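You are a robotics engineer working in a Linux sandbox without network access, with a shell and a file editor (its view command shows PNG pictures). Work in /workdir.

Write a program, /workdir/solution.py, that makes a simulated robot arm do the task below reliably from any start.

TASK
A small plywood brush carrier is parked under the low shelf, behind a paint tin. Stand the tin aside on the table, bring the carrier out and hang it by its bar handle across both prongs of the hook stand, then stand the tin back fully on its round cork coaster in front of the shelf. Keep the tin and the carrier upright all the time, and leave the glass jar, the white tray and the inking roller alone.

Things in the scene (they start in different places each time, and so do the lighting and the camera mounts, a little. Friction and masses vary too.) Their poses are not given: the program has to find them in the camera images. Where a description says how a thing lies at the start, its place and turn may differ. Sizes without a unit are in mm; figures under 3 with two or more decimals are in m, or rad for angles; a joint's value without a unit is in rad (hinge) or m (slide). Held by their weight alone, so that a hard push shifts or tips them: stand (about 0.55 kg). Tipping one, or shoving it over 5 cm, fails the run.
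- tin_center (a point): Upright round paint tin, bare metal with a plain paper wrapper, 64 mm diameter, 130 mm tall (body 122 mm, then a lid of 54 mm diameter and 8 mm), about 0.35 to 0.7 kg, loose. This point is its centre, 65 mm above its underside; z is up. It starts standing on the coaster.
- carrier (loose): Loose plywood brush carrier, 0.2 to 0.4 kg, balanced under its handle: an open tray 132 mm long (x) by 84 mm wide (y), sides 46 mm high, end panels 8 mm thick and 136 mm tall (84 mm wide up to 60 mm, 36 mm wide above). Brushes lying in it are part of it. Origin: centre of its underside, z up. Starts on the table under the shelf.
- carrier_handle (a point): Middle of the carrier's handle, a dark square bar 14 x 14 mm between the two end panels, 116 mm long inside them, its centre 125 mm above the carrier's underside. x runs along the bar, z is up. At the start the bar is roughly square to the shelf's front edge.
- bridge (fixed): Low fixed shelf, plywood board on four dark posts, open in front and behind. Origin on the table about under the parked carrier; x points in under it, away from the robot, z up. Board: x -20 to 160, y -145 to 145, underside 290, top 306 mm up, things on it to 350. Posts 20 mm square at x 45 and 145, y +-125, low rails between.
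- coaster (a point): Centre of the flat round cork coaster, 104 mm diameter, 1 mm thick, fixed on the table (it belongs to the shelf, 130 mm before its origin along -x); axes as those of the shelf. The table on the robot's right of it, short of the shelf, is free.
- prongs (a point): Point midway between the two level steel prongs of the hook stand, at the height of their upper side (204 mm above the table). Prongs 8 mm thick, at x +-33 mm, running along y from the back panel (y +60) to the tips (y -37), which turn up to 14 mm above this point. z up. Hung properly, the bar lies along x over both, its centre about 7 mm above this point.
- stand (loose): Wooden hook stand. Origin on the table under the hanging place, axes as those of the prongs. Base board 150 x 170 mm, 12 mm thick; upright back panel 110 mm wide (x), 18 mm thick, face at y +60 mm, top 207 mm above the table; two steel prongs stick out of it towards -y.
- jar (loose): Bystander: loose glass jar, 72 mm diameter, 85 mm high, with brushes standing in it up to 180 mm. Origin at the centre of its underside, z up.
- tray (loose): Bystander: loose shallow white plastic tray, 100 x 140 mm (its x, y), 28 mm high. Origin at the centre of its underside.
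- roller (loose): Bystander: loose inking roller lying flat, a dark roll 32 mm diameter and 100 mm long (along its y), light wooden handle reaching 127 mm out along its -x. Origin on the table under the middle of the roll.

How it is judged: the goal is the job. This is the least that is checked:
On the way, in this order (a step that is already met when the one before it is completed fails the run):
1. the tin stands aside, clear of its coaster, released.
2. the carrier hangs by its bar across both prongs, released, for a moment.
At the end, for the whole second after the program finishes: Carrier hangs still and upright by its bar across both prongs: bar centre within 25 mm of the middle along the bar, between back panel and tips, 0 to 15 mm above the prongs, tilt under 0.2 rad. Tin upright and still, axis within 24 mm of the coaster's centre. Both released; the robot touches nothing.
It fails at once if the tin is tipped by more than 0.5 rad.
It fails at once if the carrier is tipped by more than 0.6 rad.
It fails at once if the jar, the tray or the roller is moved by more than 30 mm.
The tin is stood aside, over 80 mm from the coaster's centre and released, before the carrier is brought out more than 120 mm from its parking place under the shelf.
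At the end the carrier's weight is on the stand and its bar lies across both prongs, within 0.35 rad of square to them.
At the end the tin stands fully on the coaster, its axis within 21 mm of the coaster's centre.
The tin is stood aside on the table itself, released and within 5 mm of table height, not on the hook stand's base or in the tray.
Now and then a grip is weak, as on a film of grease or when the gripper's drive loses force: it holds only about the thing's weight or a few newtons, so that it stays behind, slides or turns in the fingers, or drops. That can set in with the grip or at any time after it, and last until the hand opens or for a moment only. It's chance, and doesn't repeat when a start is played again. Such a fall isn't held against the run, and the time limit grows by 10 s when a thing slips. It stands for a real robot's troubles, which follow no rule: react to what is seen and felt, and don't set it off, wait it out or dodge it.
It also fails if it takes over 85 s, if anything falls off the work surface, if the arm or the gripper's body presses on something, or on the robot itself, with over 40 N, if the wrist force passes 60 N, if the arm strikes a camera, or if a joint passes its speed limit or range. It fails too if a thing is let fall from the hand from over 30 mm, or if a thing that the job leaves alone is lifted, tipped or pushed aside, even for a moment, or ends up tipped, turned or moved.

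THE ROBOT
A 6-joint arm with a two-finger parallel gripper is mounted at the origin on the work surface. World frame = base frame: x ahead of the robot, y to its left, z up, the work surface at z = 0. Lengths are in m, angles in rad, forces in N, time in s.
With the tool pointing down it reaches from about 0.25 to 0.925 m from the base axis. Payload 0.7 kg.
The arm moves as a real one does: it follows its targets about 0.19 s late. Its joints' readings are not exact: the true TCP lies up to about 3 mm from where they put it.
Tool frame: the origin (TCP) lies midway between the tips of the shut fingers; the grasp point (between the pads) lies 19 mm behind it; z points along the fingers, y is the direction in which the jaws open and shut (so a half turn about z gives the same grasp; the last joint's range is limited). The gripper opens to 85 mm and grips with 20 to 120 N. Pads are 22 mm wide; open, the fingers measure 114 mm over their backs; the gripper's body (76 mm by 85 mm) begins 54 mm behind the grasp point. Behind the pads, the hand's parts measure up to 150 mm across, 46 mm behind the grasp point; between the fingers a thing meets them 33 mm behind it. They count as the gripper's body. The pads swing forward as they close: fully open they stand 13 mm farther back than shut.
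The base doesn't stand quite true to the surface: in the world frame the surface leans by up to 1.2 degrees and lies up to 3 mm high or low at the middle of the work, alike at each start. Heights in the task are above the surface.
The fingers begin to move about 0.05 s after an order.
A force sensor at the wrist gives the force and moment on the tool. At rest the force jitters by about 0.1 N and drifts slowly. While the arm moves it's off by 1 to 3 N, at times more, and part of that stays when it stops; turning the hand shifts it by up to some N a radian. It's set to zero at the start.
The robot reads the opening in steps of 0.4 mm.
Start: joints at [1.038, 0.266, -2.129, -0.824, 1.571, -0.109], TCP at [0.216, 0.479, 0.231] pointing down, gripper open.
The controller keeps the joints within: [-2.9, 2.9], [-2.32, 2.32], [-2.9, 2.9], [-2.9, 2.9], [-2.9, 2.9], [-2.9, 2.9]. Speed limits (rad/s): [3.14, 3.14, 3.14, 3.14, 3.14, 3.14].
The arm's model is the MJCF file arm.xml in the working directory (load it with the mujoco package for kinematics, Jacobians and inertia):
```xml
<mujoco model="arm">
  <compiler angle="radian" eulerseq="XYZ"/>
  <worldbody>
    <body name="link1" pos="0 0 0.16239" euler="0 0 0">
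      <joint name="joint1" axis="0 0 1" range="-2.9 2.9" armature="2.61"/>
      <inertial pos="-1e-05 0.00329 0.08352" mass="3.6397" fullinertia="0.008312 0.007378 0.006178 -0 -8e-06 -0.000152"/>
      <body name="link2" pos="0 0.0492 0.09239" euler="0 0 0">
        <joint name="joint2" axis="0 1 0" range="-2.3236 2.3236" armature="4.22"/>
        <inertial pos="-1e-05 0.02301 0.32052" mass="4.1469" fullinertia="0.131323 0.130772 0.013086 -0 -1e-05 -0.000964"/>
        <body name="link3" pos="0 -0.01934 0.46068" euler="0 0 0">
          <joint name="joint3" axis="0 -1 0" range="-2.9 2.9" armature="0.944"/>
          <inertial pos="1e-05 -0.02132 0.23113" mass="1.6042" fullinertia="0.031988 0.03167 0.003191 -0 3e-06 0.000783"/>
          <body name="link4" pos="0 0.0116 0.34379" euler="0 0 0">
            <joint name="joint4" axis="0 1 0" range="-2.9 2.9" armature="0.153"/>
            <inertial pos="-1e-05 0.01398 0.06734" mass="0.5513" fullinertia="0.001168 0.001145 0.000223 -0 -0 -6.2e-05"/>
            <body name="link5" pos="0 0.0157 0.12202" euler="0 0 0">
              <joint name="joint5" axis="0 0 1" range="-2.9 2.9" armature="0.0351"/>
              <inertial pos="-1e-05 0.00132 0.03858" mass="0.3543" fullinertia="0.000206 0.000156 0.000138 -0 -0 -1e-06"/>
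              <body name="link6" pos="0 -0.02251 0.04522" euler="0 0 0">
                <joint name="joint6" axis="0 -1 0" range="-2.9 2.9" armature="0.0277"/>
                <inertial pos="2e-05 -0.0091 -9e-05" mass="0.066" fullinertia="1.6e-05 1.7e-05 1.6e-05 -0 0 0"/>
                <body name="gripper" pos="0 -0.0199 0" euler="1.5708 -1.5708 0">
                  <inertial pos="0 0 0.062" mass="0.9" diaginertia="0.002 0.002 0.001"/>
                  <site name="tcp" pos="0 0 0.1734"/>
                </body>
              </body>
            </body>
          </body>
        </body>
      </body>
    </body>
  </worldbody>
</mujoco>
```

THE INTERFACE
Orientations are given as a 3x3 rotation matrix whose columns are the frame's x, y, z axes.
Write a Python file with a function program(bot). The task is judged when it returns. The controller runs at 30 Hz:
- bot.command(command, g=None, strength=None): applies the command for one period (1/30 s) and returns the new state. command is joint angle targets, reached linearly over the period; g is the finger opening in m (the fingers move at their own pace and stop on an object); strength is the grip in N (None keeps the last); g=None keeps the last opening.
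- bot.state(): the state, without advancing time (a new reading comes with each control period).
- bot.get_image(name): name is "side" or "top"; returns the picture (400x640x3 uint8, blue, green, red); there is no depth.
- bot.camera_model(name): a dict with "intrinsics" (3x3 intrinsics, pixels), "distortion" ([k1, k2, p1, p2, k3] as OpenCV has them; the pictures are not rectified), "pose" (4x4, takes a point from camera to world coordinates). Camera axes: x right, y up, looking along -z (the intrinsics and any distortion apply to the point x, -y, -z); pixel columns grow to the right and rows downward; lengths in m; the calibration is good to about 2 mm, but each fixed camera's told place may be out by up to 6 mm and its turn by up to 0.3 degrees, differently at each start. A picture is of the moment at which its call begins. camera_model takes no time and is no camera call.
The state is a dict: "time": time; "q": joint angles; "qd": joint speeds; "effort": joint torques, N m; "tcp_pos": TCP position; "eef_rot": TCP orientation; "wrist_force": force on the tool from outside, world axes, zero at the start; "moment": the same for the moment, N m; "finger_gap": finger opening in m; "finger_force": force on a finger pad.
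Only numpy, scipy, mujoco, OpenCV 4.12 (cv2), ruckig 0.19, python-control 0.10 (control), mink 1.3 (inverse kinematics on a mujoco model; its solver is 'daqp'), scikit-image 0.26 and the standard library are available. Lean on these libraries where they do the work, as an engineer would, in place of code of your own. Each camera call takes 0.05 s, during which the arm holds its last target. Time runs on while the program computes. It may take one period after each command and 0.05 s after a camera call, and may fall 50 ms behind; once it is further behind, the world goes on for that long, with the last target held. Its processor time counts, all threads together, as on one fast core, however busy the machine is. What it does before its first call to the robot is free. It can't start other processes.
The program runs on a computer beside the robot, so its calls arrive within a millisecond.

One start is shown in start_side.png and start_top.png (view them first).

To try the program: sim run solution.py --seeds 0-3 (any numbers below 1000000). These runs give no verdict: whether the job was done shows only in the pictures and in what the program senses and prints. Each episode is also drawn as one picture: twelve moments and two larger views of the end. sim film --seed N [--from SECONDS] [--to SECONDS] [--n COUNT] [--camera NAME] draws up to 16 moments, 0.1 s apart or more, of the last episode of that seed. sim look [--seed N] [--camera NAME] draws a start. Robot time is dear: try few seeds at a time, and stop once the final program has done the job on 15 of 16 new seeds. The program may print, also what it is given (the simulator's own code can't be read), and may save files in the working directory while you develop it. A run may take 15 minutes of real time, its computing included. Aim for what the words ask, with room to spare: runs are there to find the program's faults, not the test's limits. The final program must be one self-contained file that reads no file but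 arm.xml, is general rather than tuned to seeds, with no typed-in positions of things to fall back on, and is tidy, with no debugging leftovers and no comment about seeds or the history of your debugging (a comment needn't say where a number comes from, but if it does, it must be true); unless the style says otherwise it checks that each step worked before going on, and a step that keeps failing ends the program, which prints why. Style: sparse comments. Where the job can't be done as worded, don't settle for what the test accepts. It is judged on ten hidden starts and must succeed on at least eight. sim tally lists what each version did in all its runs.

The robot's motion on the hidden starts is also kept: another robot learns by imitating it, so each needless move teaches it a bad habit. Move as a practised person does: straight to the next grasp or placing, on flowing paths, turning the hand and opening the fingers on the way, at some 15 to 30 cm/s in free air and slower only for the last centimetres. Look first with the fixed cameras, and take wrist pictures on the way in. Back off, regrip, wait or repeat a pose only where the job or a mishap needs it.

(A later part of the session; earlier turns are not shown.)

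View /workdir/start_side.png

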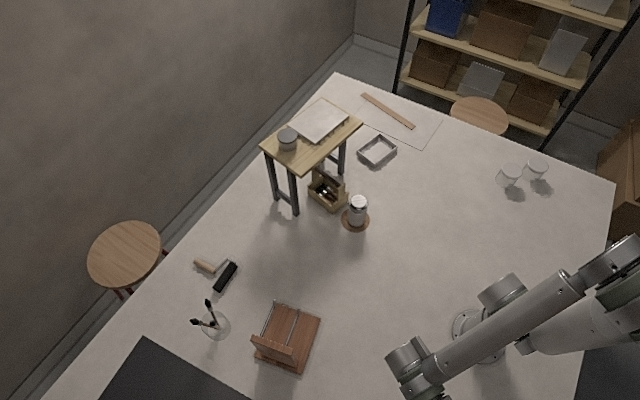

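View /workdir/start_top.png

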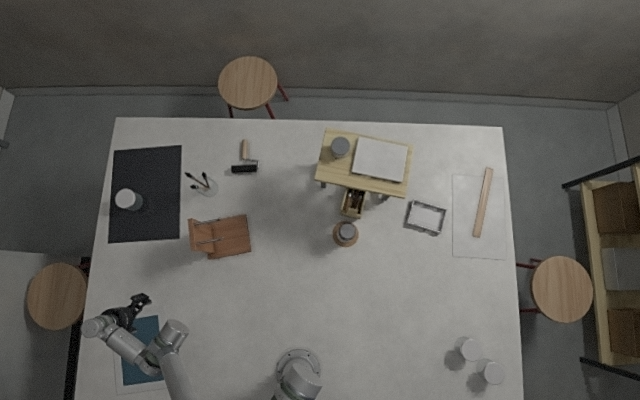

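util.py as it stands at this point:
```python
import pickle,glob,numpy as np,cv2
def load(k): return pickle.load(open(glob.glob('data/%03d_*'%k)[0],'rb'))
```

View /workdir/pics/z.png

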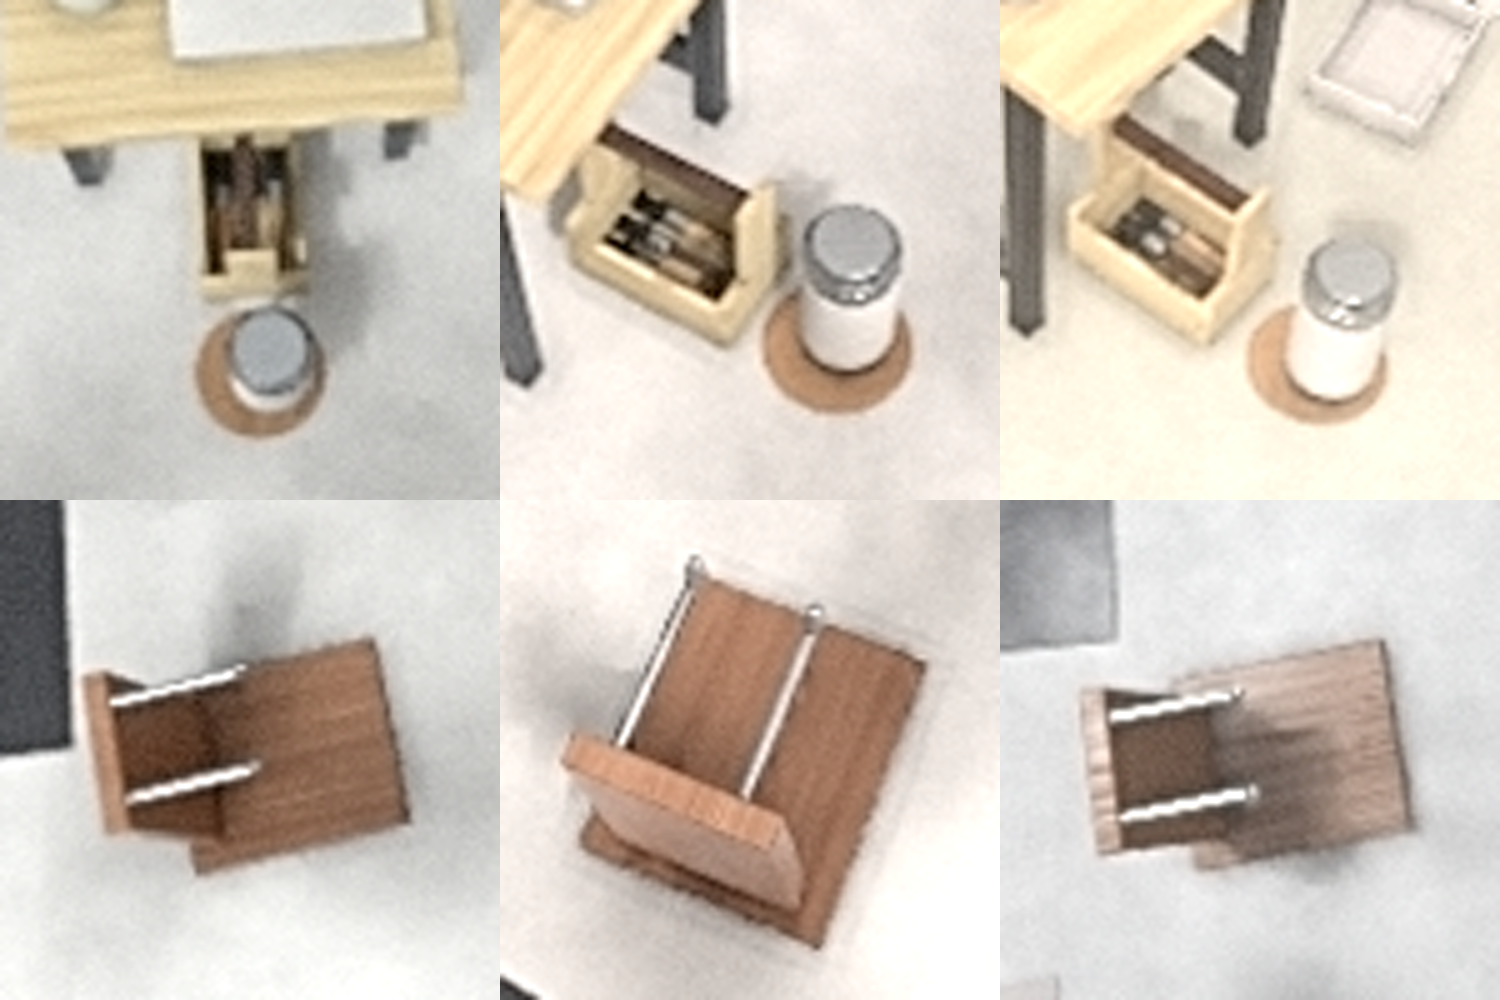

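```bash
cd /workdir; python -c "
from util import *
rows=[]
for k in (0,7,10,13):
  r=[]
  for n in ('top','side'):
    im=load(k)[n][0].astype(np.float32)+4
    L=np.log(cv2.GaussianBlur(im,(0,0),.7)); L-=np.median(L[150:350,200:480].reshape(-1,3),0)
    w=(L[...,2]-L[...,0]); red=L[...,2]-L[...,1]
    r+=[w[60:,130:500]*300,red[60:,130:500]*500]
  rows.append(np.hstack(r))
cv2.imwrite('pics/a.png',np.clip(np.vstack(rows),0,255).astype(np.uint8))
def crop(k,n,cx,cy,r=50): 
  im=cv2.copyMakeBorder(load(k)[n][0],60,60,60,60,0)[cy+60-r:cy+60+r,cx+60-r:cx+60+r]; return cv2.resize(cv2.convertScaleAbs(im,alpha=1.3),None,fx=4,fy=4,interpolation=cv2.INTER_CUBIC)
cv2.imwrite('pics/z.png',np.vstack([np.hstack([crop(k,n,*c) for k in (0,1,7,12)]) for n,c in (('top',(298,365)),('side',(478,335)),('top',(120,320)))]))
"
```

View /workdir/pics/a.png

View /workdir/pics/z.png

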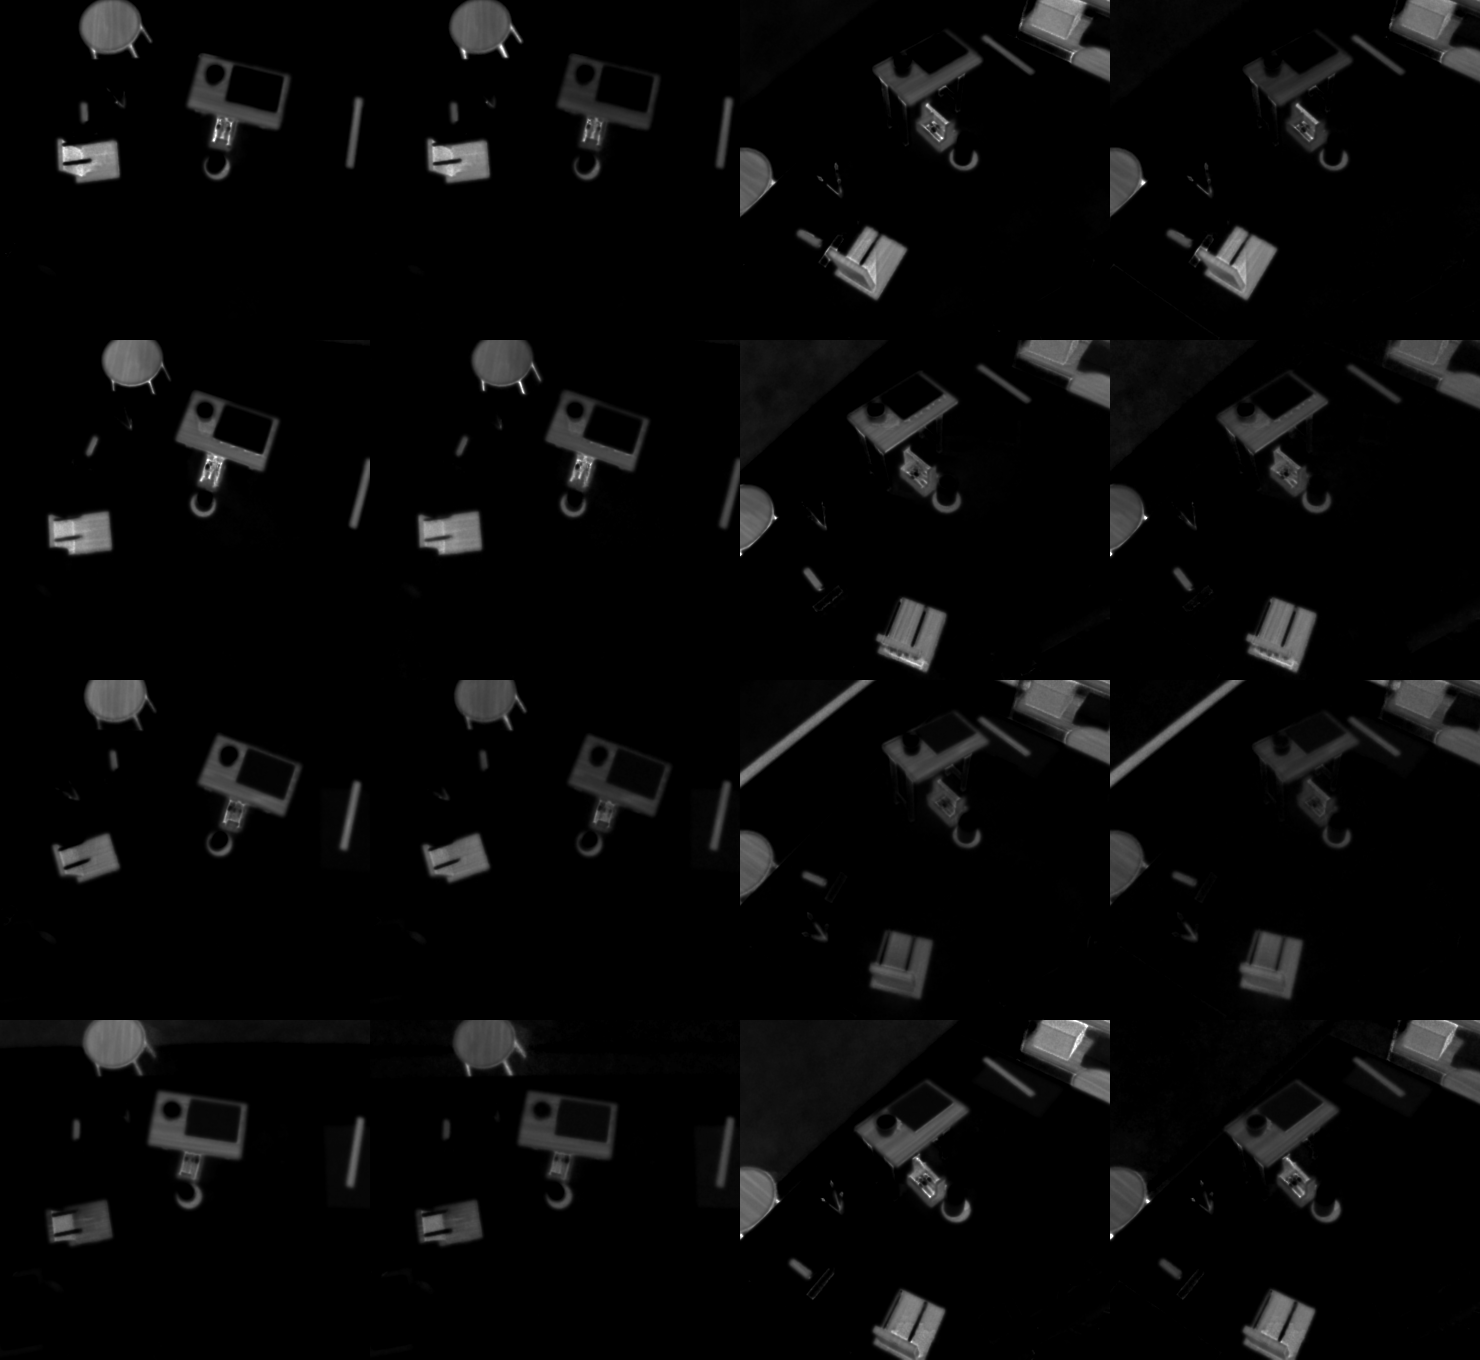

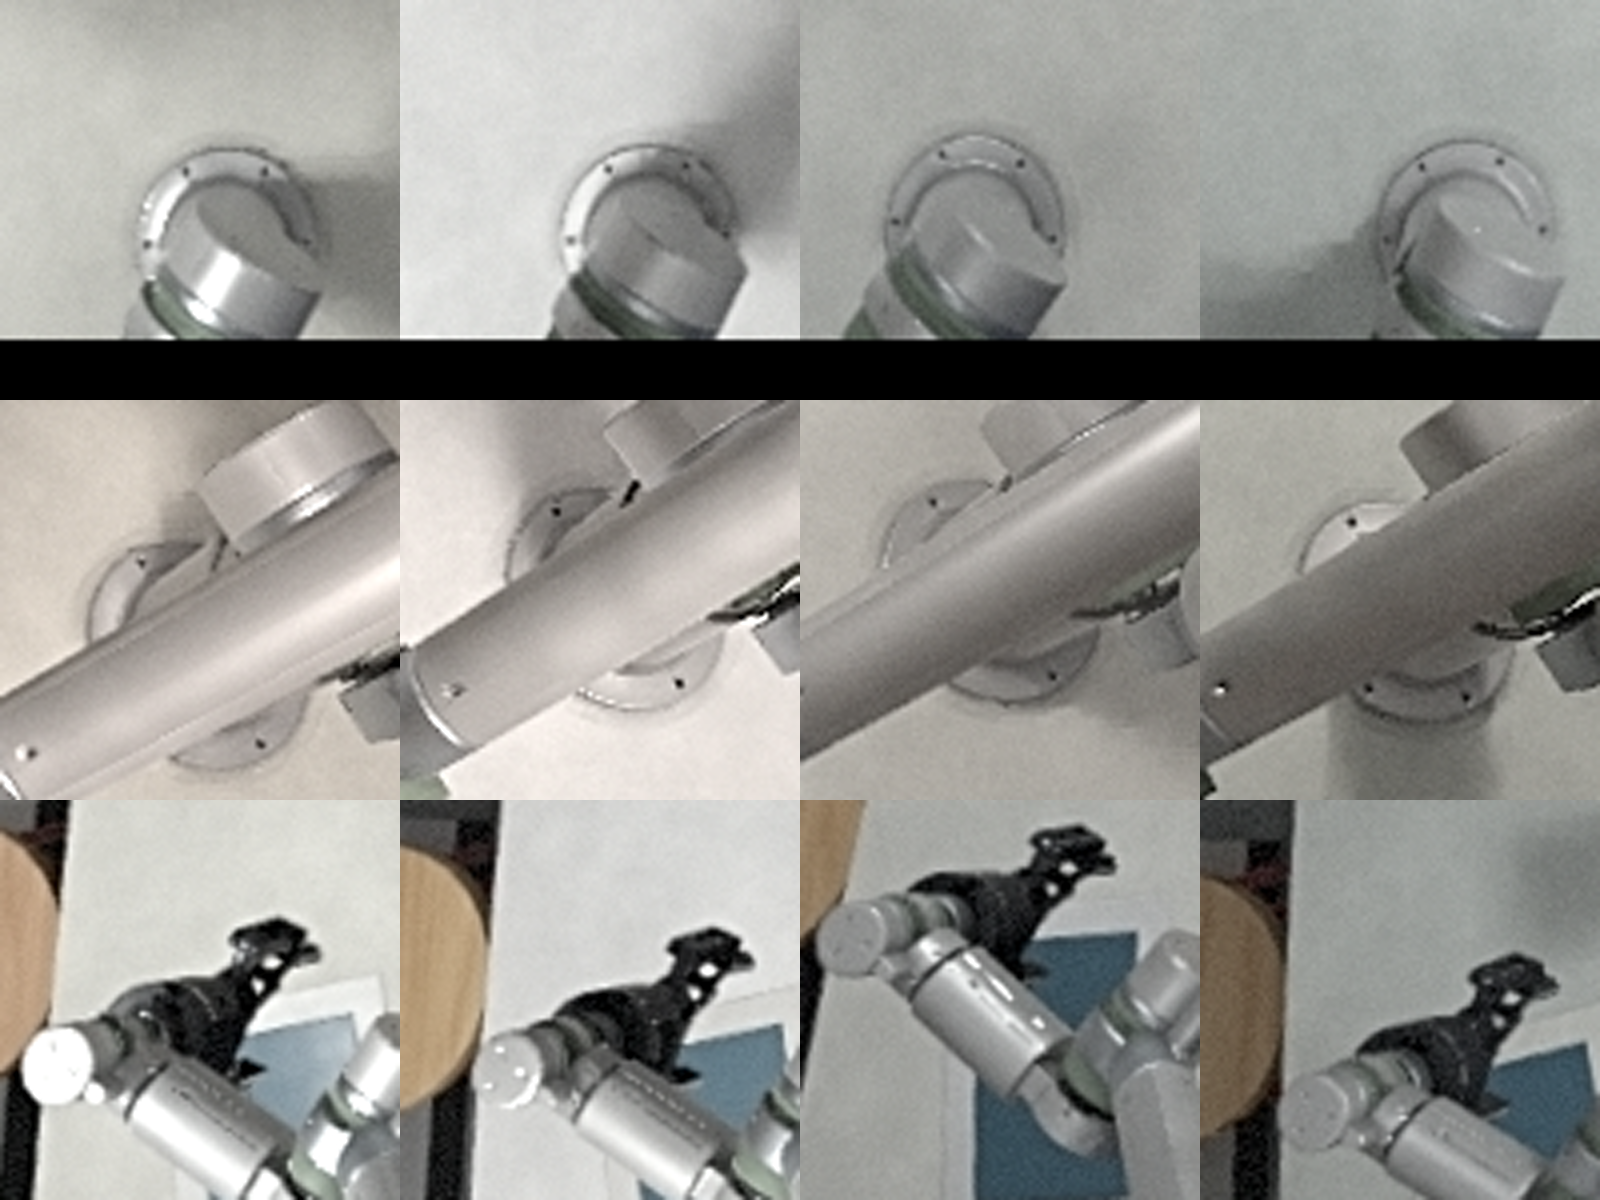

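```bash
cd /workdir; cat > holes.py <<'E'
from util import *
def proj(m,P):
    T=np.linalg.inv(m['pose']);p=(P@T[:3,:3].T+T[:3,3])*[1,-1,-1]
    return cv2.projectPoints(p,np.zeros(3),np.zeros(3),m['intrinsics'],m['distortion'])[0][:,0]
def back(m,uv,z):
    x=cv2.undistortPoints(np.float64([[uv]]),m['intrinsics'],m['distortion'])[0,0]
    d=m['pose'][:3,:3]@[x[0],-x[1],-1];o=m['pose'][:3,3];return o+d*(z-o[2])/d[2]
a=np.radians([30,-30,90,-90,150,-150]);H=np.c_[.075*np.cos(a),.075*np.sin(a),a*0+.01]
for n in ('top','side'):
  R=[]
  for k in range(16):
    im,m=load(k)[n];g=np.log(im.astype(np.float32).mean(2)+4)
    d=cv2.GaussianBlur(g,(0,0),1.6)-cv2.GaussianBlur(g,(0,0),.8)
    r=[]
    for u in proj(m,H):
        x,y=np.round(u).astype(int);w=d[y-4:y+5,x-4:x+5];j,i=np.unravel_index(w.argmax(),w.shape);X,Y=x-4+i,y-4+j
        f=lambda a,b,c:.5*(a-c)/(a-2*b+c)
        r.append([*back(m,[X+f(*d[Y,X-1:X+2]),Y+f(*d[Y-1:Y+2,X])],.01)[:2]*1e3,w.max()*100])
    R.append(r);print(n,k,np.round(r).astype(int).tolist())
  print(np.median(R,0).round(1))
E
python holes.py
```

```text
Traceback (most recent call last):
  File "/workdir/holes.py", line 18, in <module>
    r.append([*back(m,[X+f(*d[Y,X-1:X+2]),Y+f(*d[Y-1:Y+2,X])],.01)[:2]*1e3,w.max()*100])
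                                            ~^^^^^^^^^^^^^^^
TypeError: <lambda>() missing 1 required positional argument: 'c'
```

```bash
cd /workdir; sed -i 's/\[30,-30,90,-90,150,-150\]/[30,-30,90,-90] /; s/for u in proj(m,H)/for u in proj(m,H)/' holes.py; sed -i "s/^for n in ('top','side'):/for n in ('top','side'):\n  if n=='side': a=np.radians([30,-30,90,-90,150,-150]);H=np.c_[.075*np.cos(a),.075*np.sin(a),a*0+.01]/" holes.py; python holes.py
```

```text
top 0 [[67, 39, 18], [70, -48, 16], [5, 75, 20], [4, -66, 12]]
top 1 [[54, 42, 17], [55, -28, 18], [-6, 79, 15], [-5, -62, 17]]
top 2 [[66, 36, 29], [66, -35, 21], [4, 73, 18], [5, -70, 21]]
top 3 [[62, 32, 18], [62, -39, 18], [2, 66, 16], [12, -59, 16]]
top 4 [[60, 39, 15], [60, -30, 19], [1, 74, 16], [0, -65, 15]]
top 5 [[62, 37, 25], [61, -34, 14], [1, 73, 17], [2, -68, 20]]
top 6 [[58, 32, 11], [59, -37, 16], [-2, 69, 13], [-2, -70, 12]]
top 7 [[64, 34, 18], [64, -38, 18], [3, 68, 17], [4, -72, 17]]
top 8 [[75, 24, 21], [60, -40, 15], [-2, 66, 16], [-1, -76, 23]]
top 9 [[69, 39, 18], [68, -31, 14], [7, 74, 16], [8, -66, 14]]
top 10 [[49, 31, 11], [81, -24, 13], [2, 74, 14], [2, -66, 8]]
top 11 [[52, 32, 10], [54, -37, 21], [-7, 69, 19], [-7, -73, 19]]
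top 12 [[62, 41, 19], [61, -30, 17], [-14, 60, 15], [0, -64, 17]]
top 13 [[70, 41, 19], [71, -31, 13], [10, 76, 18], [-1, -71, 11]]
top 14 [[59, 39, 20], [59, -32, 19], [-1, 73, 13], [-2, -68, 10]]
top 15 [[61, 38, 11], [60, -32, 21], [6, 61, 10], [0, -69, 14]]
[[ 62.1  37.4  18.4]
 [ 61.3 -33.1  17.5]
 [  1.5  72.9  16. ]
 [  0.2 -67.9  15.2]]
side 0 [[59, 37, 12], [59, -32, 23], [-1, 42, 5], [14, -82, 28], [-64, 38, 32], [-70, -41, 2]]
side 1 [[74, 48, 11], [60, -36, 41], [-7, 79, 10], [31, -66, 28], [-61, 34, 60], [-73, -26, 24]]
side 2 [[79, 36, 3], [69, -29, 32], [8, 78, 11], [-1, -83, 1], [-53, 42, 48], [-73, -27, 33]]
side 3 [[74, 20, 2], [62, -34, 27], [2, 71, 28], [6, -83, 3], [-59, 36, 28], [-72, -30, 21]]
side 4 [[58, 34, 20], [59, -36, 23], [-6, 83, 1], [13, -79, 58], [-55, 39, 21], [-56, -41, 2]]
side 5 [[79, 36, 8], [61, -32, 19], [0, 72, 46], [18, -66, 2], [-61, 38, 48], [-57, -18, 21]]
side 6 [[64, 42, 16], [63, -29, 32], [-12, 78, 4], [-7, -84, 18], [-59, 41, 90], [-61, -48, 1]]
side 7 [[79, 34, 4], [62, -32, 30], [-9, 83, 10], [14, -83, 4], [-61, 38, 26], [-59, -41, 3]]
side 8 [[56, 28, 19], [57, -42, 27], [-9, 79, 2], [9, -79, 15], [-65, 29, 38], [-72, -29, 2]]
side 9 [[62, 44, 15], [63, -26, 23], [-18, 72, 1], [-4, -78, 5], [-58, 43, 24], [-70, -29, 1]]
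side 10 [[59, 44, 29], [59, -26, 22], [-12, 73, 1], [-5, -67, 24], [-63, 44, 33], [-53, -45, 1]]
side 11 [[65, 33, 18], [65, -37, 44], [1, 86, 14], [6, -76, 28], [-57, 33, 32], [-78, -31, 19]]
side 12 [[75, 34, 3], [61, -36, 46], [0, 70, 40], [5, -61, 2], [-61, 35, 58], [-60, -21, 35]]
side 13 [[67, 34, 4], [57, -37, 35], [-13, 79, 13], [19, -89, 12], [-65, 33, 43], [-62, -22, 21]]
side 14 [[77, 32, 5], [64, -36, 47], [-8, 80, 17], [11, -88, 2], [-57, 34, 64], [-83, -35, 25]]
side 15 [[71, 37, 8], [58, -30, 37], [4, 93, 13], [14, -69, 20], [-64, 40, 36], [-71, -35, 3]]
[[ 69.2  35.2   9.4]
 [ 61.3 -33.4  30.9]
 [ -6.4  78.2  10.7]
 [ 10.4 -78.9  13.2]
 [-60.8  38.   36.9]
 [-70.  -30.5  10.8]]
```

```bash
cd /workdir; cat > vis.py <<'E'
import cv2
import mujoco
import numpy as np
from scipy.ndimage import map_coordinates
from scipy.optimize import least_squares
from scipy.spatial.transform import Rotation

cv2.setNumThreads(1)


class Failure(Exception):
    pass


# ---------------------------------------------------------------- shapes

def rot_z(angle):
    c, s = np.cos(angle), np.sin(angle)
    return np.array([[c, -s, 0], [s, c, 0], [0, 0, 1]])


def place(pose, points):
    """Points of a thing at pose (x, y, z, yaw), in the table's frame."""
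    return np.asarray(points) @ rot_z(pose[3]).T + pose[:3]


class Shape:
    """Boxes (x0, x1, y0, y1, z0, z1) and upright drums (x, y, radius, z0, z1) in mm, with their edges."""

    def __init__(self, boxes=(), drums=(), rods=(), step=0.008):
        self.boxes = np.reshape(boxes, (-1, 3, 2)) / 1000
        self.drums = np.reshape(drums, (-1, 5)) / 1000
        self.step = step
        edges = []
        for i, box in enumerate(self.boxes):
            others = np.delete(self.boxes, i, axis=0)
            for axis in range(3):
                a, b = (axis + 1) % 3, (axis + 2) % 3
                for u in box[a]:
                    for v in box[b]:
                        for w in self.spread(*box[axis]):
                            p = np.empty(3)
                            p[[axis, a, b]] = w, u, v
                            if not (np.abs(p - others.mean(2)) <= np.ptp(others, axis=2) / 2 + 1e-6).all(1).any():
                                edges.append([p, np.eye(3)[axis]])
        for x, y, r, _, z in self.drums:
            for t in self.spread(0, 2 * np.pi * r) / r:
                edges.append([[x + r * np.cos(t), y + r * np.sin(t), z], [-np.sin(t), np.cos(t), 0]])
        self.fixed_edges = np.array(edges)

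    def spread(self, low, high):
        n = int((high - low) / self.step + 0.2)
        return low + (np.arange(n) + 0.5) * (high - low) / max(n, 1)

    def edges(self, eye):
        """Edge points and their tangents, with the drums' outlines as seen from eye."""
        edges = list(self.fixed_edges)
        for x, y, r, z0, z1 in self.drums:
            across = np.cross(eye - [x, y, 0], [0, 0, 1])
            across *= r / np.linalg.norm(across)
            edges += [[s * across + [x, y, z], [0, 0, 1]] for s in (-1, 1) for z in self.spread(z0, z1)]
        return np.array(edges).transpose(1, 0, 2)


SHAPES = {
    "shelf": Shape([(-20, 160, -145, 145, 290, 306)]
                   + [(x - 10, x + 10, y - 10, y + 10, 0, 290) for x in (45, 145) for y in (-125, 125)],
                   [(-130, 0, 52, 0, 1)], step=0.012),
    "stand": Shape([(-75, 75, -85, 85, 0, 12), (-55, 55, 60, 78, 12, 207)]),
    "carrier": Shape([(-58, 58, -7, 7, 118, 132), (-58, 58, -42, -36, 0, 46), (-58, 58, 36, 42, 0, 46),
                      (-58, 58, -36, 36, 0, 8), (-66, -58, -42, 42, 0, 60), (58, 66, -42, 42, 0, 60),
                      (-66, -58, -18, 18, 60, 136), (58, 66, -18, 18, 60, 136)], step=0.006),
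    "tin": Shape(drums=[(0, 0, 32, 0, 5), (0, 0, 32, 5, 122), (0, 0, 27, 122, 130)], step=0.006),
}
COASTER = np.array([-0.130, 0, 0.001])
BOLT_CIRCLE, BOLT_HEIGHT = 0.070, 0.010
BOLTS_IN_VIEW = {"top": (-90, -30, 30, 90), "side": (-30, 150)}


# ---------------------------------------------------------------- vision

def sample(image, pixels):
    return map_coordinates(image, [pixels[..., 1], pixels[..., 0]], order=1)


class Camera:
    def __init__(self, name, model):
        self.name = name
        self.matrix, self.distortion = np.array(model["intrinsics"]), np.array(model["distortion"])
        self.told = np.array(model["pose"])
        self.correct(np.zeros(6), np.eye(4))

    def correct(self, error, table):
        """Apply a mounting error (shift, turn) and express the camera in the table's frame."""
        rot = Rotation.from_rotvec(error[3:]).as_matrix() @ self.told[:3, :3]
        self.rot = table[:3, :3].T @ rot * [1, -1, -1]
        self.eye = (self.told[:3, 3] + error[:3] - table[:3, 3]) @ table[:3, :3]

    def project(self, points):
        p = (points - self.eye) @ self.rot
        x, y = p[..., 0] / p[..., 2], p[..., 1] / p[..., 2]
        k1, k2, p1, p2, k3 = self.distortion
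        r2 = x * x + y * y
        radial = 1 + r2 * (k1 + r2 * (k2 + r2 * k3))
        u = x * radial + 2 * p1 * x * y + p2 * (r2 + 2 * x * x)
        v = y * radial + 2 * p2 * x * y + p1 * (r2 + 2 * y * y)
        return np.stack([u, v], -1) * np.diag(self.matrix)[:2] + self.matrix[:2, 2]

    def load(self, image):
        """Keep what the searches need of a picture: wood colour, dark spots and edge strength."""
        smooth = cv2.GaussianBlur(image.astype(np.float32), (0, 0), 0.7)
        log = np.log(smooth + 8)
        warmth = log[..., 2] - log[..., 0]
        warmth -= np.median(warmth[150:350:3, 200:480:3])
        self.wood = np.clip((warmth - 0.06) / 0.1, 0, 1)
        grey = log.mean(2)
        self.spots = cv2.GaussianBlur(grey, (0, 0), 1.5) - grey
        table = np.median(smooth[150:350:3, 200:480:3], axis=(0, 1))
        smooth /= table.astype(np.float32)
        layers = np.dstack([smooth.mean(2), 3 * (smooth[..., 2] - smooth[..., 0])])
        gx, gy = (cv2.Sobel(layers, cv2.CV_32F, *d, scale=0.125) for d in ((1, 0), (0, 1)))
        self.gradient = np.dstack([gx, gy])

    def edge_strength(self, pixels, normals):
        """Contrast across the normals, less that along them, for pixels of shape (n, points, 2)."""
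        g = cv2.remap(self.gradient, pixels.astype(np.float32), None, cv2.INTER_LINEAR)
        nx, ny = normals[..., :1].astype(np.float32), normals[..., 1:].astype(np.float32)
        across, along = g[..., :2] * nx + g[..., 2:] * ny, g[..., 2:] * nx - g[..., :2] * ny
        return np.maximum(np.hypot(across[..., 0], across[..., 1]) - 0.7 * np.hypot(along[..., 0], along[..., 1]), 0)

    def find_bolts(self):
        """The bolt holes in the robot's foot: their places in the world and in the picture."""
        t = np.radians(BOLTS_IN_VIEW[self.name])
        bolts = np.c_[BOLT_CIRCLE * np.cos(t), BOLT_CIRCLE * np.sin(t), np.full(len(t), BOLT_HEIGHT)]
        shifts = grid(np.arange(-4, 4.01, 0.1), np.arange(-4, 4.01, 0.1))
        pixels = self.project(bolts) + shifts[:, None]
        spots = cv2.remap(self.spots, pixels.astype(np.float32), None, cv2.INTER_CUBIC)
        return bolts, pixels[np.log(np.maximum(spots, 0.01)).sum(1).argmax()]


def grid(*axes):
    return np.stack(np.meshgrid(*axes, indexing="ij"), -1).reshape(-1, len(axes))


def outline(x0, x1, y0, y1, z, weight):
    t = np.linspace(0, 1, 6, endpoint=False)[:, None]
    corners = np.array([[x0, y0], [x1, y0], [x1, y1], [x0, y1], [x0, y0]])
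    return [(*p, z, weight) for a, b in zip(corners, corners[1:]) for p in a + t * (b - a)]


# Points (mm) that look like wood (weight > 0) or not (< 0) from above.
WOOD_MARKS = {
    "shelf": outline(-12, 152, -137, 137, 306, 1) + outline(-34, 174, -159, 159, 306, -1),
    "stand": outline(-65, 65, -75, 75, 12, 1) + outline(-90, 90, -100, 100, 12, -1)
    + outline(-45, 45, 66, 72, 200, 0.5),
}


class Scene:
    """Poses (x, y, z, yaw) of the things in the table's frame, from edge models fitted to both pictures."""

    def __init__(self, models):
        self.cameras = [Camera(name, model) for name, model in models.items()]
        self.table = np.eye(4)
        self.poses = {}
        spec = mujoco.MjSpec()
        for name, shape in SHAPES.items():
            body = spec.worldbody.add_body(name=name, mocap=True)
            for box in shape.boxes:
                body.add_geom(type=mujoco.mjtGeom.mjGEOM_BOX, pos=box.mean(1), size=np.ptp(box, axis=1) / 2)
            for x, y, r, z0, z1 in shape.drums:
                body.add_geom(type=mujoco.mjtGeom.mjGEOM_CYLINDER, pos=[x, y, (z0 + z1) / 2], size=[r, (z1 - z0) / 2, 0])
        self.model = spec.compile()
        self.data = mujoco.MjData(self.model)

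    def visible_edges(self, name, camera):
        """A thing's edge points that the camera sees, in the thing's frame, and their normals in the picture."""
        for i, other in enumerate(SHAPES):
            pose = self.poses.get(other, (0, 0, -9, 0))
            self.data.mocap_pos[i] = pose[:3]
            self.data.mocap_quat[i] = np.cos(pose[3] / 2), 0, 0, np.sin(pose[3] / 2)
        mujoco.mj_kinematics(self.model, self.data)
        pose = self.poses[name]
        points, tangents = SHAPES[name].edges((camera.eye - pose[:3]) @ rot_z(pose[3]))
        rays = place(pose, points) - camera.eye
        hit = np.zeros(1, np.int32)
        reach = np.array([mujoco.mj_ray(self.model, self.data, camera.eye, ray, None, 1, -1, hit) for ray in rays])
        pixels = camera.project(place(pose, points))
        along = camera.project(place(pose, points + 0.001 * tangents)) - pixels
        normals = along[:, ::-1] * [1, -1] / np.linalg.norm(along, axis=1, keepdims=True)
        size = np.array(camera.wood.shape[::-1])
        seen = ((reach < 0) | (reach > 0.998)) & ((pixels > 4) & (pixels < size - 5)).all(1)
        return points[seen], normals[seen]

    def find_by_colour(self, name, yaws):
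        cell, margin = 0.008, 32
        xs, ys = np.arange(0.2, 0.95, cell), np.arange(-0.7, 0.7, cell)
        padded = [a[0] + cell * np.arange(-margin, len(a) + margin) for a in (xs, ys)]
        marks = np.array(WOOD_MARKS[name])
        maps = {}
        for z in set(marks[:, 2]):
            points = grid(*padded, [z / 1000]).reshape(len(padded[0]), -1, 3)
            maps[z] = sum(cv2.remap(c.wood, c.project(points).astype(np.float32), None, cv2.INTER_LINEAR)
                          for c in self.cameras)
        scores = np.zeros((len(yaws), len(xs), len(ys)), np.float32)
        for score, yaw in zip(scores, yaws):
            cells = np.rint(marks[:, :3] @ rot_z(yaw).T / 1000 / cell).astype(int) + margin
            for (i, j, _), (z, weight) in zip(cells, marks[:, 2:]):
                score += np.float32(weight) * maps[z][i:i + len(xs), j:j + len(ys)]
        k, i, j = np.unravel_index(scores.argmax(), scores.shape)
        self.poses[name] = np.array([xs[i], ys[j], 0, yaws[k]])
        return scores.max()

    def search(self, name, reach, turn, step=0.004):
        """Move a thing to the nearby pose whose edges match best; returns the match, 0 to 1."""
        pose = self.poses[name]
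        offsets = np.arange(-reach, reach + 1e-6, step)
        shifts = grid(offsets, offsets, [0], np.linspace(-turn, turn, 1 + 2 * round(turn / 0.07)))
        total, count = 0, 0
        for camera in self.cameras:
            points, normals = self.visible_edges(name, camera)
            if not len(points):
                continue
            points, normals = points[::1 + len(points) // 120], normals[::1 + len(points) // 120]
            base = camera.project(place(pose, points))
            slopes = np.array([camera.project(place(pose + 1e-4 * d, points)) - base for d in np.eye(4)]) / 1e-4
            strength = camera.edge_strength(base + np.tensordot(shifts, slopes, 1), normals)
            total, count = total + (strength / (strength + 0.06)).sum(1), count + len(points)
        self.poses[name] = pose + shifts[total.argmax()]
        return total.max() / count

    def match_edges(self, name, camera, reach):
        """Model edge points, their normals, the picture's edge next to each, and weights."""
        points, normals = self.visible_edges(name, camera)
        pixels = camera.project(place(self.poses[name], points))
        steps = np.arange(-reach, reach + 0.01, 0.25)
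        strength = camera.edge_strength(pixels + steps[:, None, None] * normals, normals)
        peaks = np.zeros_like(strength)
        peaks[1:-1] = strength[1:-1] * (strength[1:-1] > strength[:-2]) * (strength[1:-1] >= strength[2:])
        best = (peaks * np.exp(-(steps[:, None] / reach) ** 2)).argmax(0)
        weights = np.sqrt(np.clip(peaks[best, np.arange(len(best))] / 0.06 - 0.2, 0, 1))
        return points, normals, pixels + steps[best, None] * normals, weights

    def edge_errors(self, name, camera, match):
        points, normals, pixels, weights = match
        return weights * ((camera.project(place(self.poses[name], points)) - pixels) * normals).sum(1)

    def calibrate(self, bolts, unknowns, reach):
        """Fit the cameras' mounting errors, the table's lean and the poses together."""
        names = list(self.poses)
        matches = [(n, c, self.match_edges(n, c, reach)) for n in names for c in self.cameras]
        spread = np.array(([0.003] * 3 + [0.002] * 3) * 2 + [0.002, 0.01, 0.01])

        def errors(x):
            lean = Rotation.from_rotvec([*x[13:15] * spread[13:], 0]).as_matrix()
            middle = np.array([0.5, 0, 0])
            self.table[:3, :3] = lean
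            self.table[:3, 3] = middle - lean @ middle + [0, 0, x[12] * spread[12]]
            for camera, error in zip(self.cameras, (x[:12] * spread[:12]).reshape(2, 6)):
                camera.correct(error, self.table)
            for name, pose in zip(names, x[15:].reshape(-1, 3)):
                self.poses[name][[0, 1, 3]] = pose
            e = np.concatenate([self.edge_errors(*m) for m in matches])
            b = np.concatenate([(c.project((p - self.table[:3, 3]) @ lean) - uv).mean(0)
                                for c, (p, uv) in zip(self.cameras, bolts)])
            return np.r_[e / (1 + (e / 0.5) ** 2) ** 0.25 / 1.5, b / (1 + b ** 2) ** 0.25 / 0.3, x[:15]]

        start = np.r_[unknowns, np.ravel([self.poses[n][[0, 1, 3]] for n in names])]
        x = least_squares(errors, start, method="lm", x_scale="jac", ftol=1e-2).x
        errors(x)
        return x[:15]

    def survey(self):
        bolts = [camera.find_bolts() for camera in self.cameras]
        self.info = [self.find_by_colour("shelf", np.arange(-0.9, 0.91, 0.06)),
        self.find_by_colour("stand", np.arange(-1.2, 1.21, 0.08)),
        self.search("shelf", 0.008, 0.0),
        self.search("stand", 0.016, 0.14)]
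        unknowns = self.calibrate(bolts, np.zeros(15), 3.5)
        unknowns = self.calibrate(bolts, unknowns, 2.5)
        shelf = self.poses["shelf"]
        self.poses["tin"] = np.r_[place(shelf, COASTER), 0]
        self.poses["carrier"] = shelf.copy()
        self.info += [self.search("tin", 0.024, 0, 0.002), self.search("carrier", 0.032, 0.28)]
        for reach in (2, 1.5):
            unknowns = self.calibrate(bolts, unknowns, reach)
        self.unknowns = unknowns
E
cat > tv.py <<'E'
import sys,time
from util import *
import importlib
V=importlib.import_module(sys.argv[1])
np.set_printoptions(suppress=True,linewidth=200,precision=1)
def overlay(sc,ims,items,r=45,f=4):
    out=[]
    for nm,cs in items:
      for c in sc.cameras:
        im=cv2.copyMakeBorder(ims[c.name],80,80,80,80,0)
        cx,cy=np.round(c.project(V.place(sc.poses[nm],cs))).astype(int)
        im=cv2.resize(cv2.convertScaleAbs(im[cy+80-r:cy+80+r,cx+80-r:cx+80+r],alpha=1.3),None,fx=f,fy=f,interpolation=cv2.INTER_CUBIC)
        for n in sc.poses:
            p,_=sc.visible_edges(n,c)
            for u in c.project(V.place(sc.poses[n],p)):
                cv2.circle(im,tuple(np.round((u-[cx-r,cy-r]+.5)*f-.5).astype(int).tolist()),1,(0,255,0),-1)
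        out.append(im)
    return np.hstack(out)
if __name__=='__main__':
  rows=[];U=[]
  for k in eval(sys.argv[2]):
    d=load(k);t=time.process_time()
    sc=V.Scene({n:d[n][1] for n in ('top','side')})
    for c in sc.cameras:c.load(d[c.name][0])
    sc.survey();t=time.process_time()-t
    P=sc.poses;sh=P['shelf'];rel=lambda p:np.r_[((p[:3]-sh[:3])@V.rot_z(sh[3]))[:2]*1e3,np.degrees(p[3]-sh[3])]
    ab=lambda p:np.r_[p[:2]*1e3,np.degrees(p[3])]
    print(k,'%.2fs'%t,'sh',ab(sh),'st',ab(P['stand']),'car',rel(P['carrier']),'tin',rel(P['tin'])[:2],np.round(getattr(sc,'info',[]),2).tolist(),getattr(sc,'unknowns',np.zeros(15))[12:]*[2,10,10]);U.append(getattr(sc,'unknowns',np.zeros(15)))
    rows.append(overlay(sc,{n:d[n][0] for n in('top','side')},[('shelf',[-.05,0,.06]),('stand',[0,.02,.1])]))
  print(np.mean(U,0),np.std(U,0))
  for i in range(0,len(rows),4): cv2.imwrite('pics/o%d.png'%(i//4),np.vstack(rows[i:i+4]))
E
OMP_NUM_THREADS=1 python tv.py vis "range(16)"
```

View /workdir/pics/o0.png

```text
0 0.26s sh [ 658.3 -206.2  -16. ] st [561.6 295.1   6.3] car [ 7.9 12.5  0.7] tin [-132.2    8.5] [27.969999313354492, 65.36000061035156, 0.5199999809265137, 0.5699999928474426, 0.550000011920929, 0.49000000953674316] [-1.4 10.7  0.7]
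1 0.23s sh [658.1 -36.6   3. ] st [464.5 316.7  11.9] car [-0.2 -4.  -4. ] tin [-132.5   -9.9] [34.060001373291016, 65.44000244140625, 0.5400000214576721, 0.5400000214576721, 0.5400000214576721, 0.5099999904632568] [-1.2  9.3 -4.9]
2 0.23s sh [ 646.8 -191.3  -13. ] st [483.7 350.7  15.3] car [ 0.9  6.3 -4.4] tin [-135.6    3.2] [32.119998931884766, 67.23999786376953, 0.5799999833106995, 0.6000000238418579, 0.5400000214576721, 0.5199999809265137] [ 0.2  9.1 -2.6]
3 0.23s sh [ 631.3 -212.8   -2. ] st [496.8 266.3  21.4] car [-7.8 -4.3 -4. ] tin [-129.8   -6. ] [30.809999465942383, 65.66999816894531, 0.5899999737739563, 0.5600000023841858, 0.5099999904632568, 0.49000000953674316] [-0.3  8.9  3.9]
4 0.24s sh [ 671.5 -182.8  -13.3] st [503.3 282.2  10.1] car [ 3.1 -3.4 -3.6] tin [-128.     0.7] [34.209999084472656, 66.05999755859375, 0.5600000023841858, 0.5, 0.5799999833106995, 0.4399999976158142] [-2.4 12.1 -0.7]
5 0.23s sh [ 629.2 -128.5   -7.9] st [449.9 295.1  19.7] car [-3.4 -4.5 -4. ] tin [-139.3    8.8] [35.08000183105469, 63.7599983215332, 0.5299999713897705, 0.6100000143051147, 0.5699999928474426, 0.5] [-1.1 11.4 -2.8]
6 0.24s sh [ 641.9 -168.8   -1.9] st [404.6 388.   18.1] car [11.9  4.4 -0. ] tin [-131.8   -6.1] [34.29999923706055, 48.439998626708984, 0.5600000023841858, 0.6299999952316284, 0.5400000214576721, 0.46000000834465027] [-0.3  3.8 -8.4]
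7 0.23s sh [ 677.2 -128.7  -14.3] st [392.9 329.   13.9] car [-3.  11.6  4. ] tin [-130.    0.] [33.0, 66.41000366210938, 0.550000011920929, 0.5099999904632568, 0.5400000214576721, 0.46000000834465027] [-1.1  6.8 -1.1]
8 0.25s sh [626.9 -56.1   7. ] st [394.  319.3  10.7] car [ 7.5 -4.9 -4. ] tin [-138.2   -1. ] [35.16999816894531, 66.91000366210938, 0.5600000023841858, 0.49000000953674316, 0.6000000238418579, 0.4099999964237213] [-0.3  3.9 -4.9]
9 0.25s sh [ 633.3 -233.2   -9.2] st [414.1 337.   18.5] car [ 2.  12.5  4. ] tin [-140.2    0.4] [22.700000762939453, 60.75, 0.47999998927116394, 0.5299999713897705, 0.550000011920929, 0.4699999988079071] [-0.7  8.5 -1.5]
10 0.25s sh [ 650.1 -231.6  -19.7] st [455.2 302.7  21.4] car [  2.1 -10.5   3.1] tin [-136.4    9. ] [28.8700008392334, 59.439998626708984, 0.5, 0.4699999988079071, 0.5699999928474426, 0.4300000071525574] [-1.4 11.2 -0.9]
11 0.22s sh [ 612.  -189.5  -15.4] st [458.7 320.   18.4] car [-3.2 11.6 -4. ] tin [-126.1    1.1] [33.9900016784668, 65.11000061035156, 0.46000000834465027, 0.5, 0.5600000023841858, 0.4300000071525574] [-1.2 12.5 -6.8]
12 0.23s sh [ 659.7 -144.4  -10.1] st [394.6 281.5  12. ] car [-2.5 -8.6 -4. ] tin [-129.1    6.3] [34.25, 67.06999969482422, 0.6100000143051147, 0.5600000023841858, 0.6399999856948853, 0.47999998927116394] [-0.9 12.7 -2. ]
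13 0.26s sh [616.8 -71.1  -9.6] st [386.  341.6  11.3] car [-6.8 12.8 -4.2] tin [-127.6    9.9] [35.040000915527344, 58.54999923706055, 0.5199999809265137, 0.47999998927116394, 0.49000000953674316, 0.4399999976158142] [ 0.2  8.3 -1.3]
14 0.25s sh [ 626.8 -128.1    7.3] st [452.4 280.1  12.6] car [3.3 2.7 2.1] tin [-133.     1.7] [29.190000534057617, 64.7699966430664, 0.6000000238418579, 0.5099999904632568, 0.5799999833106995, 0.41999998688697815] [-0.5  9.1  0.4]
15 0.26s sh [ 620.3 -132.8  -20. ] st [427.4 318.2  20.6] car [  3.1 -10.7  -2.9] tin [-132.9    9.3] [33.130001068115234, 64.94999694824219, 0.5899999737739563, 0.5, 0.6100000143051147, 0.41999998688697815] [-0.5 10.1  3.2]
[-0.3 -0.3  0.2 -0.2  0.1  0.5  0.1 -0.2  0.2 -0.4 -0.  -0.3 -0.4  0.9 -0.2] [0.7 0.6 0.4 0.5 0.7 0.5 0.6 0.7 0.6 0.6 0.5 0.4 0.3 0.3 0.3]
```

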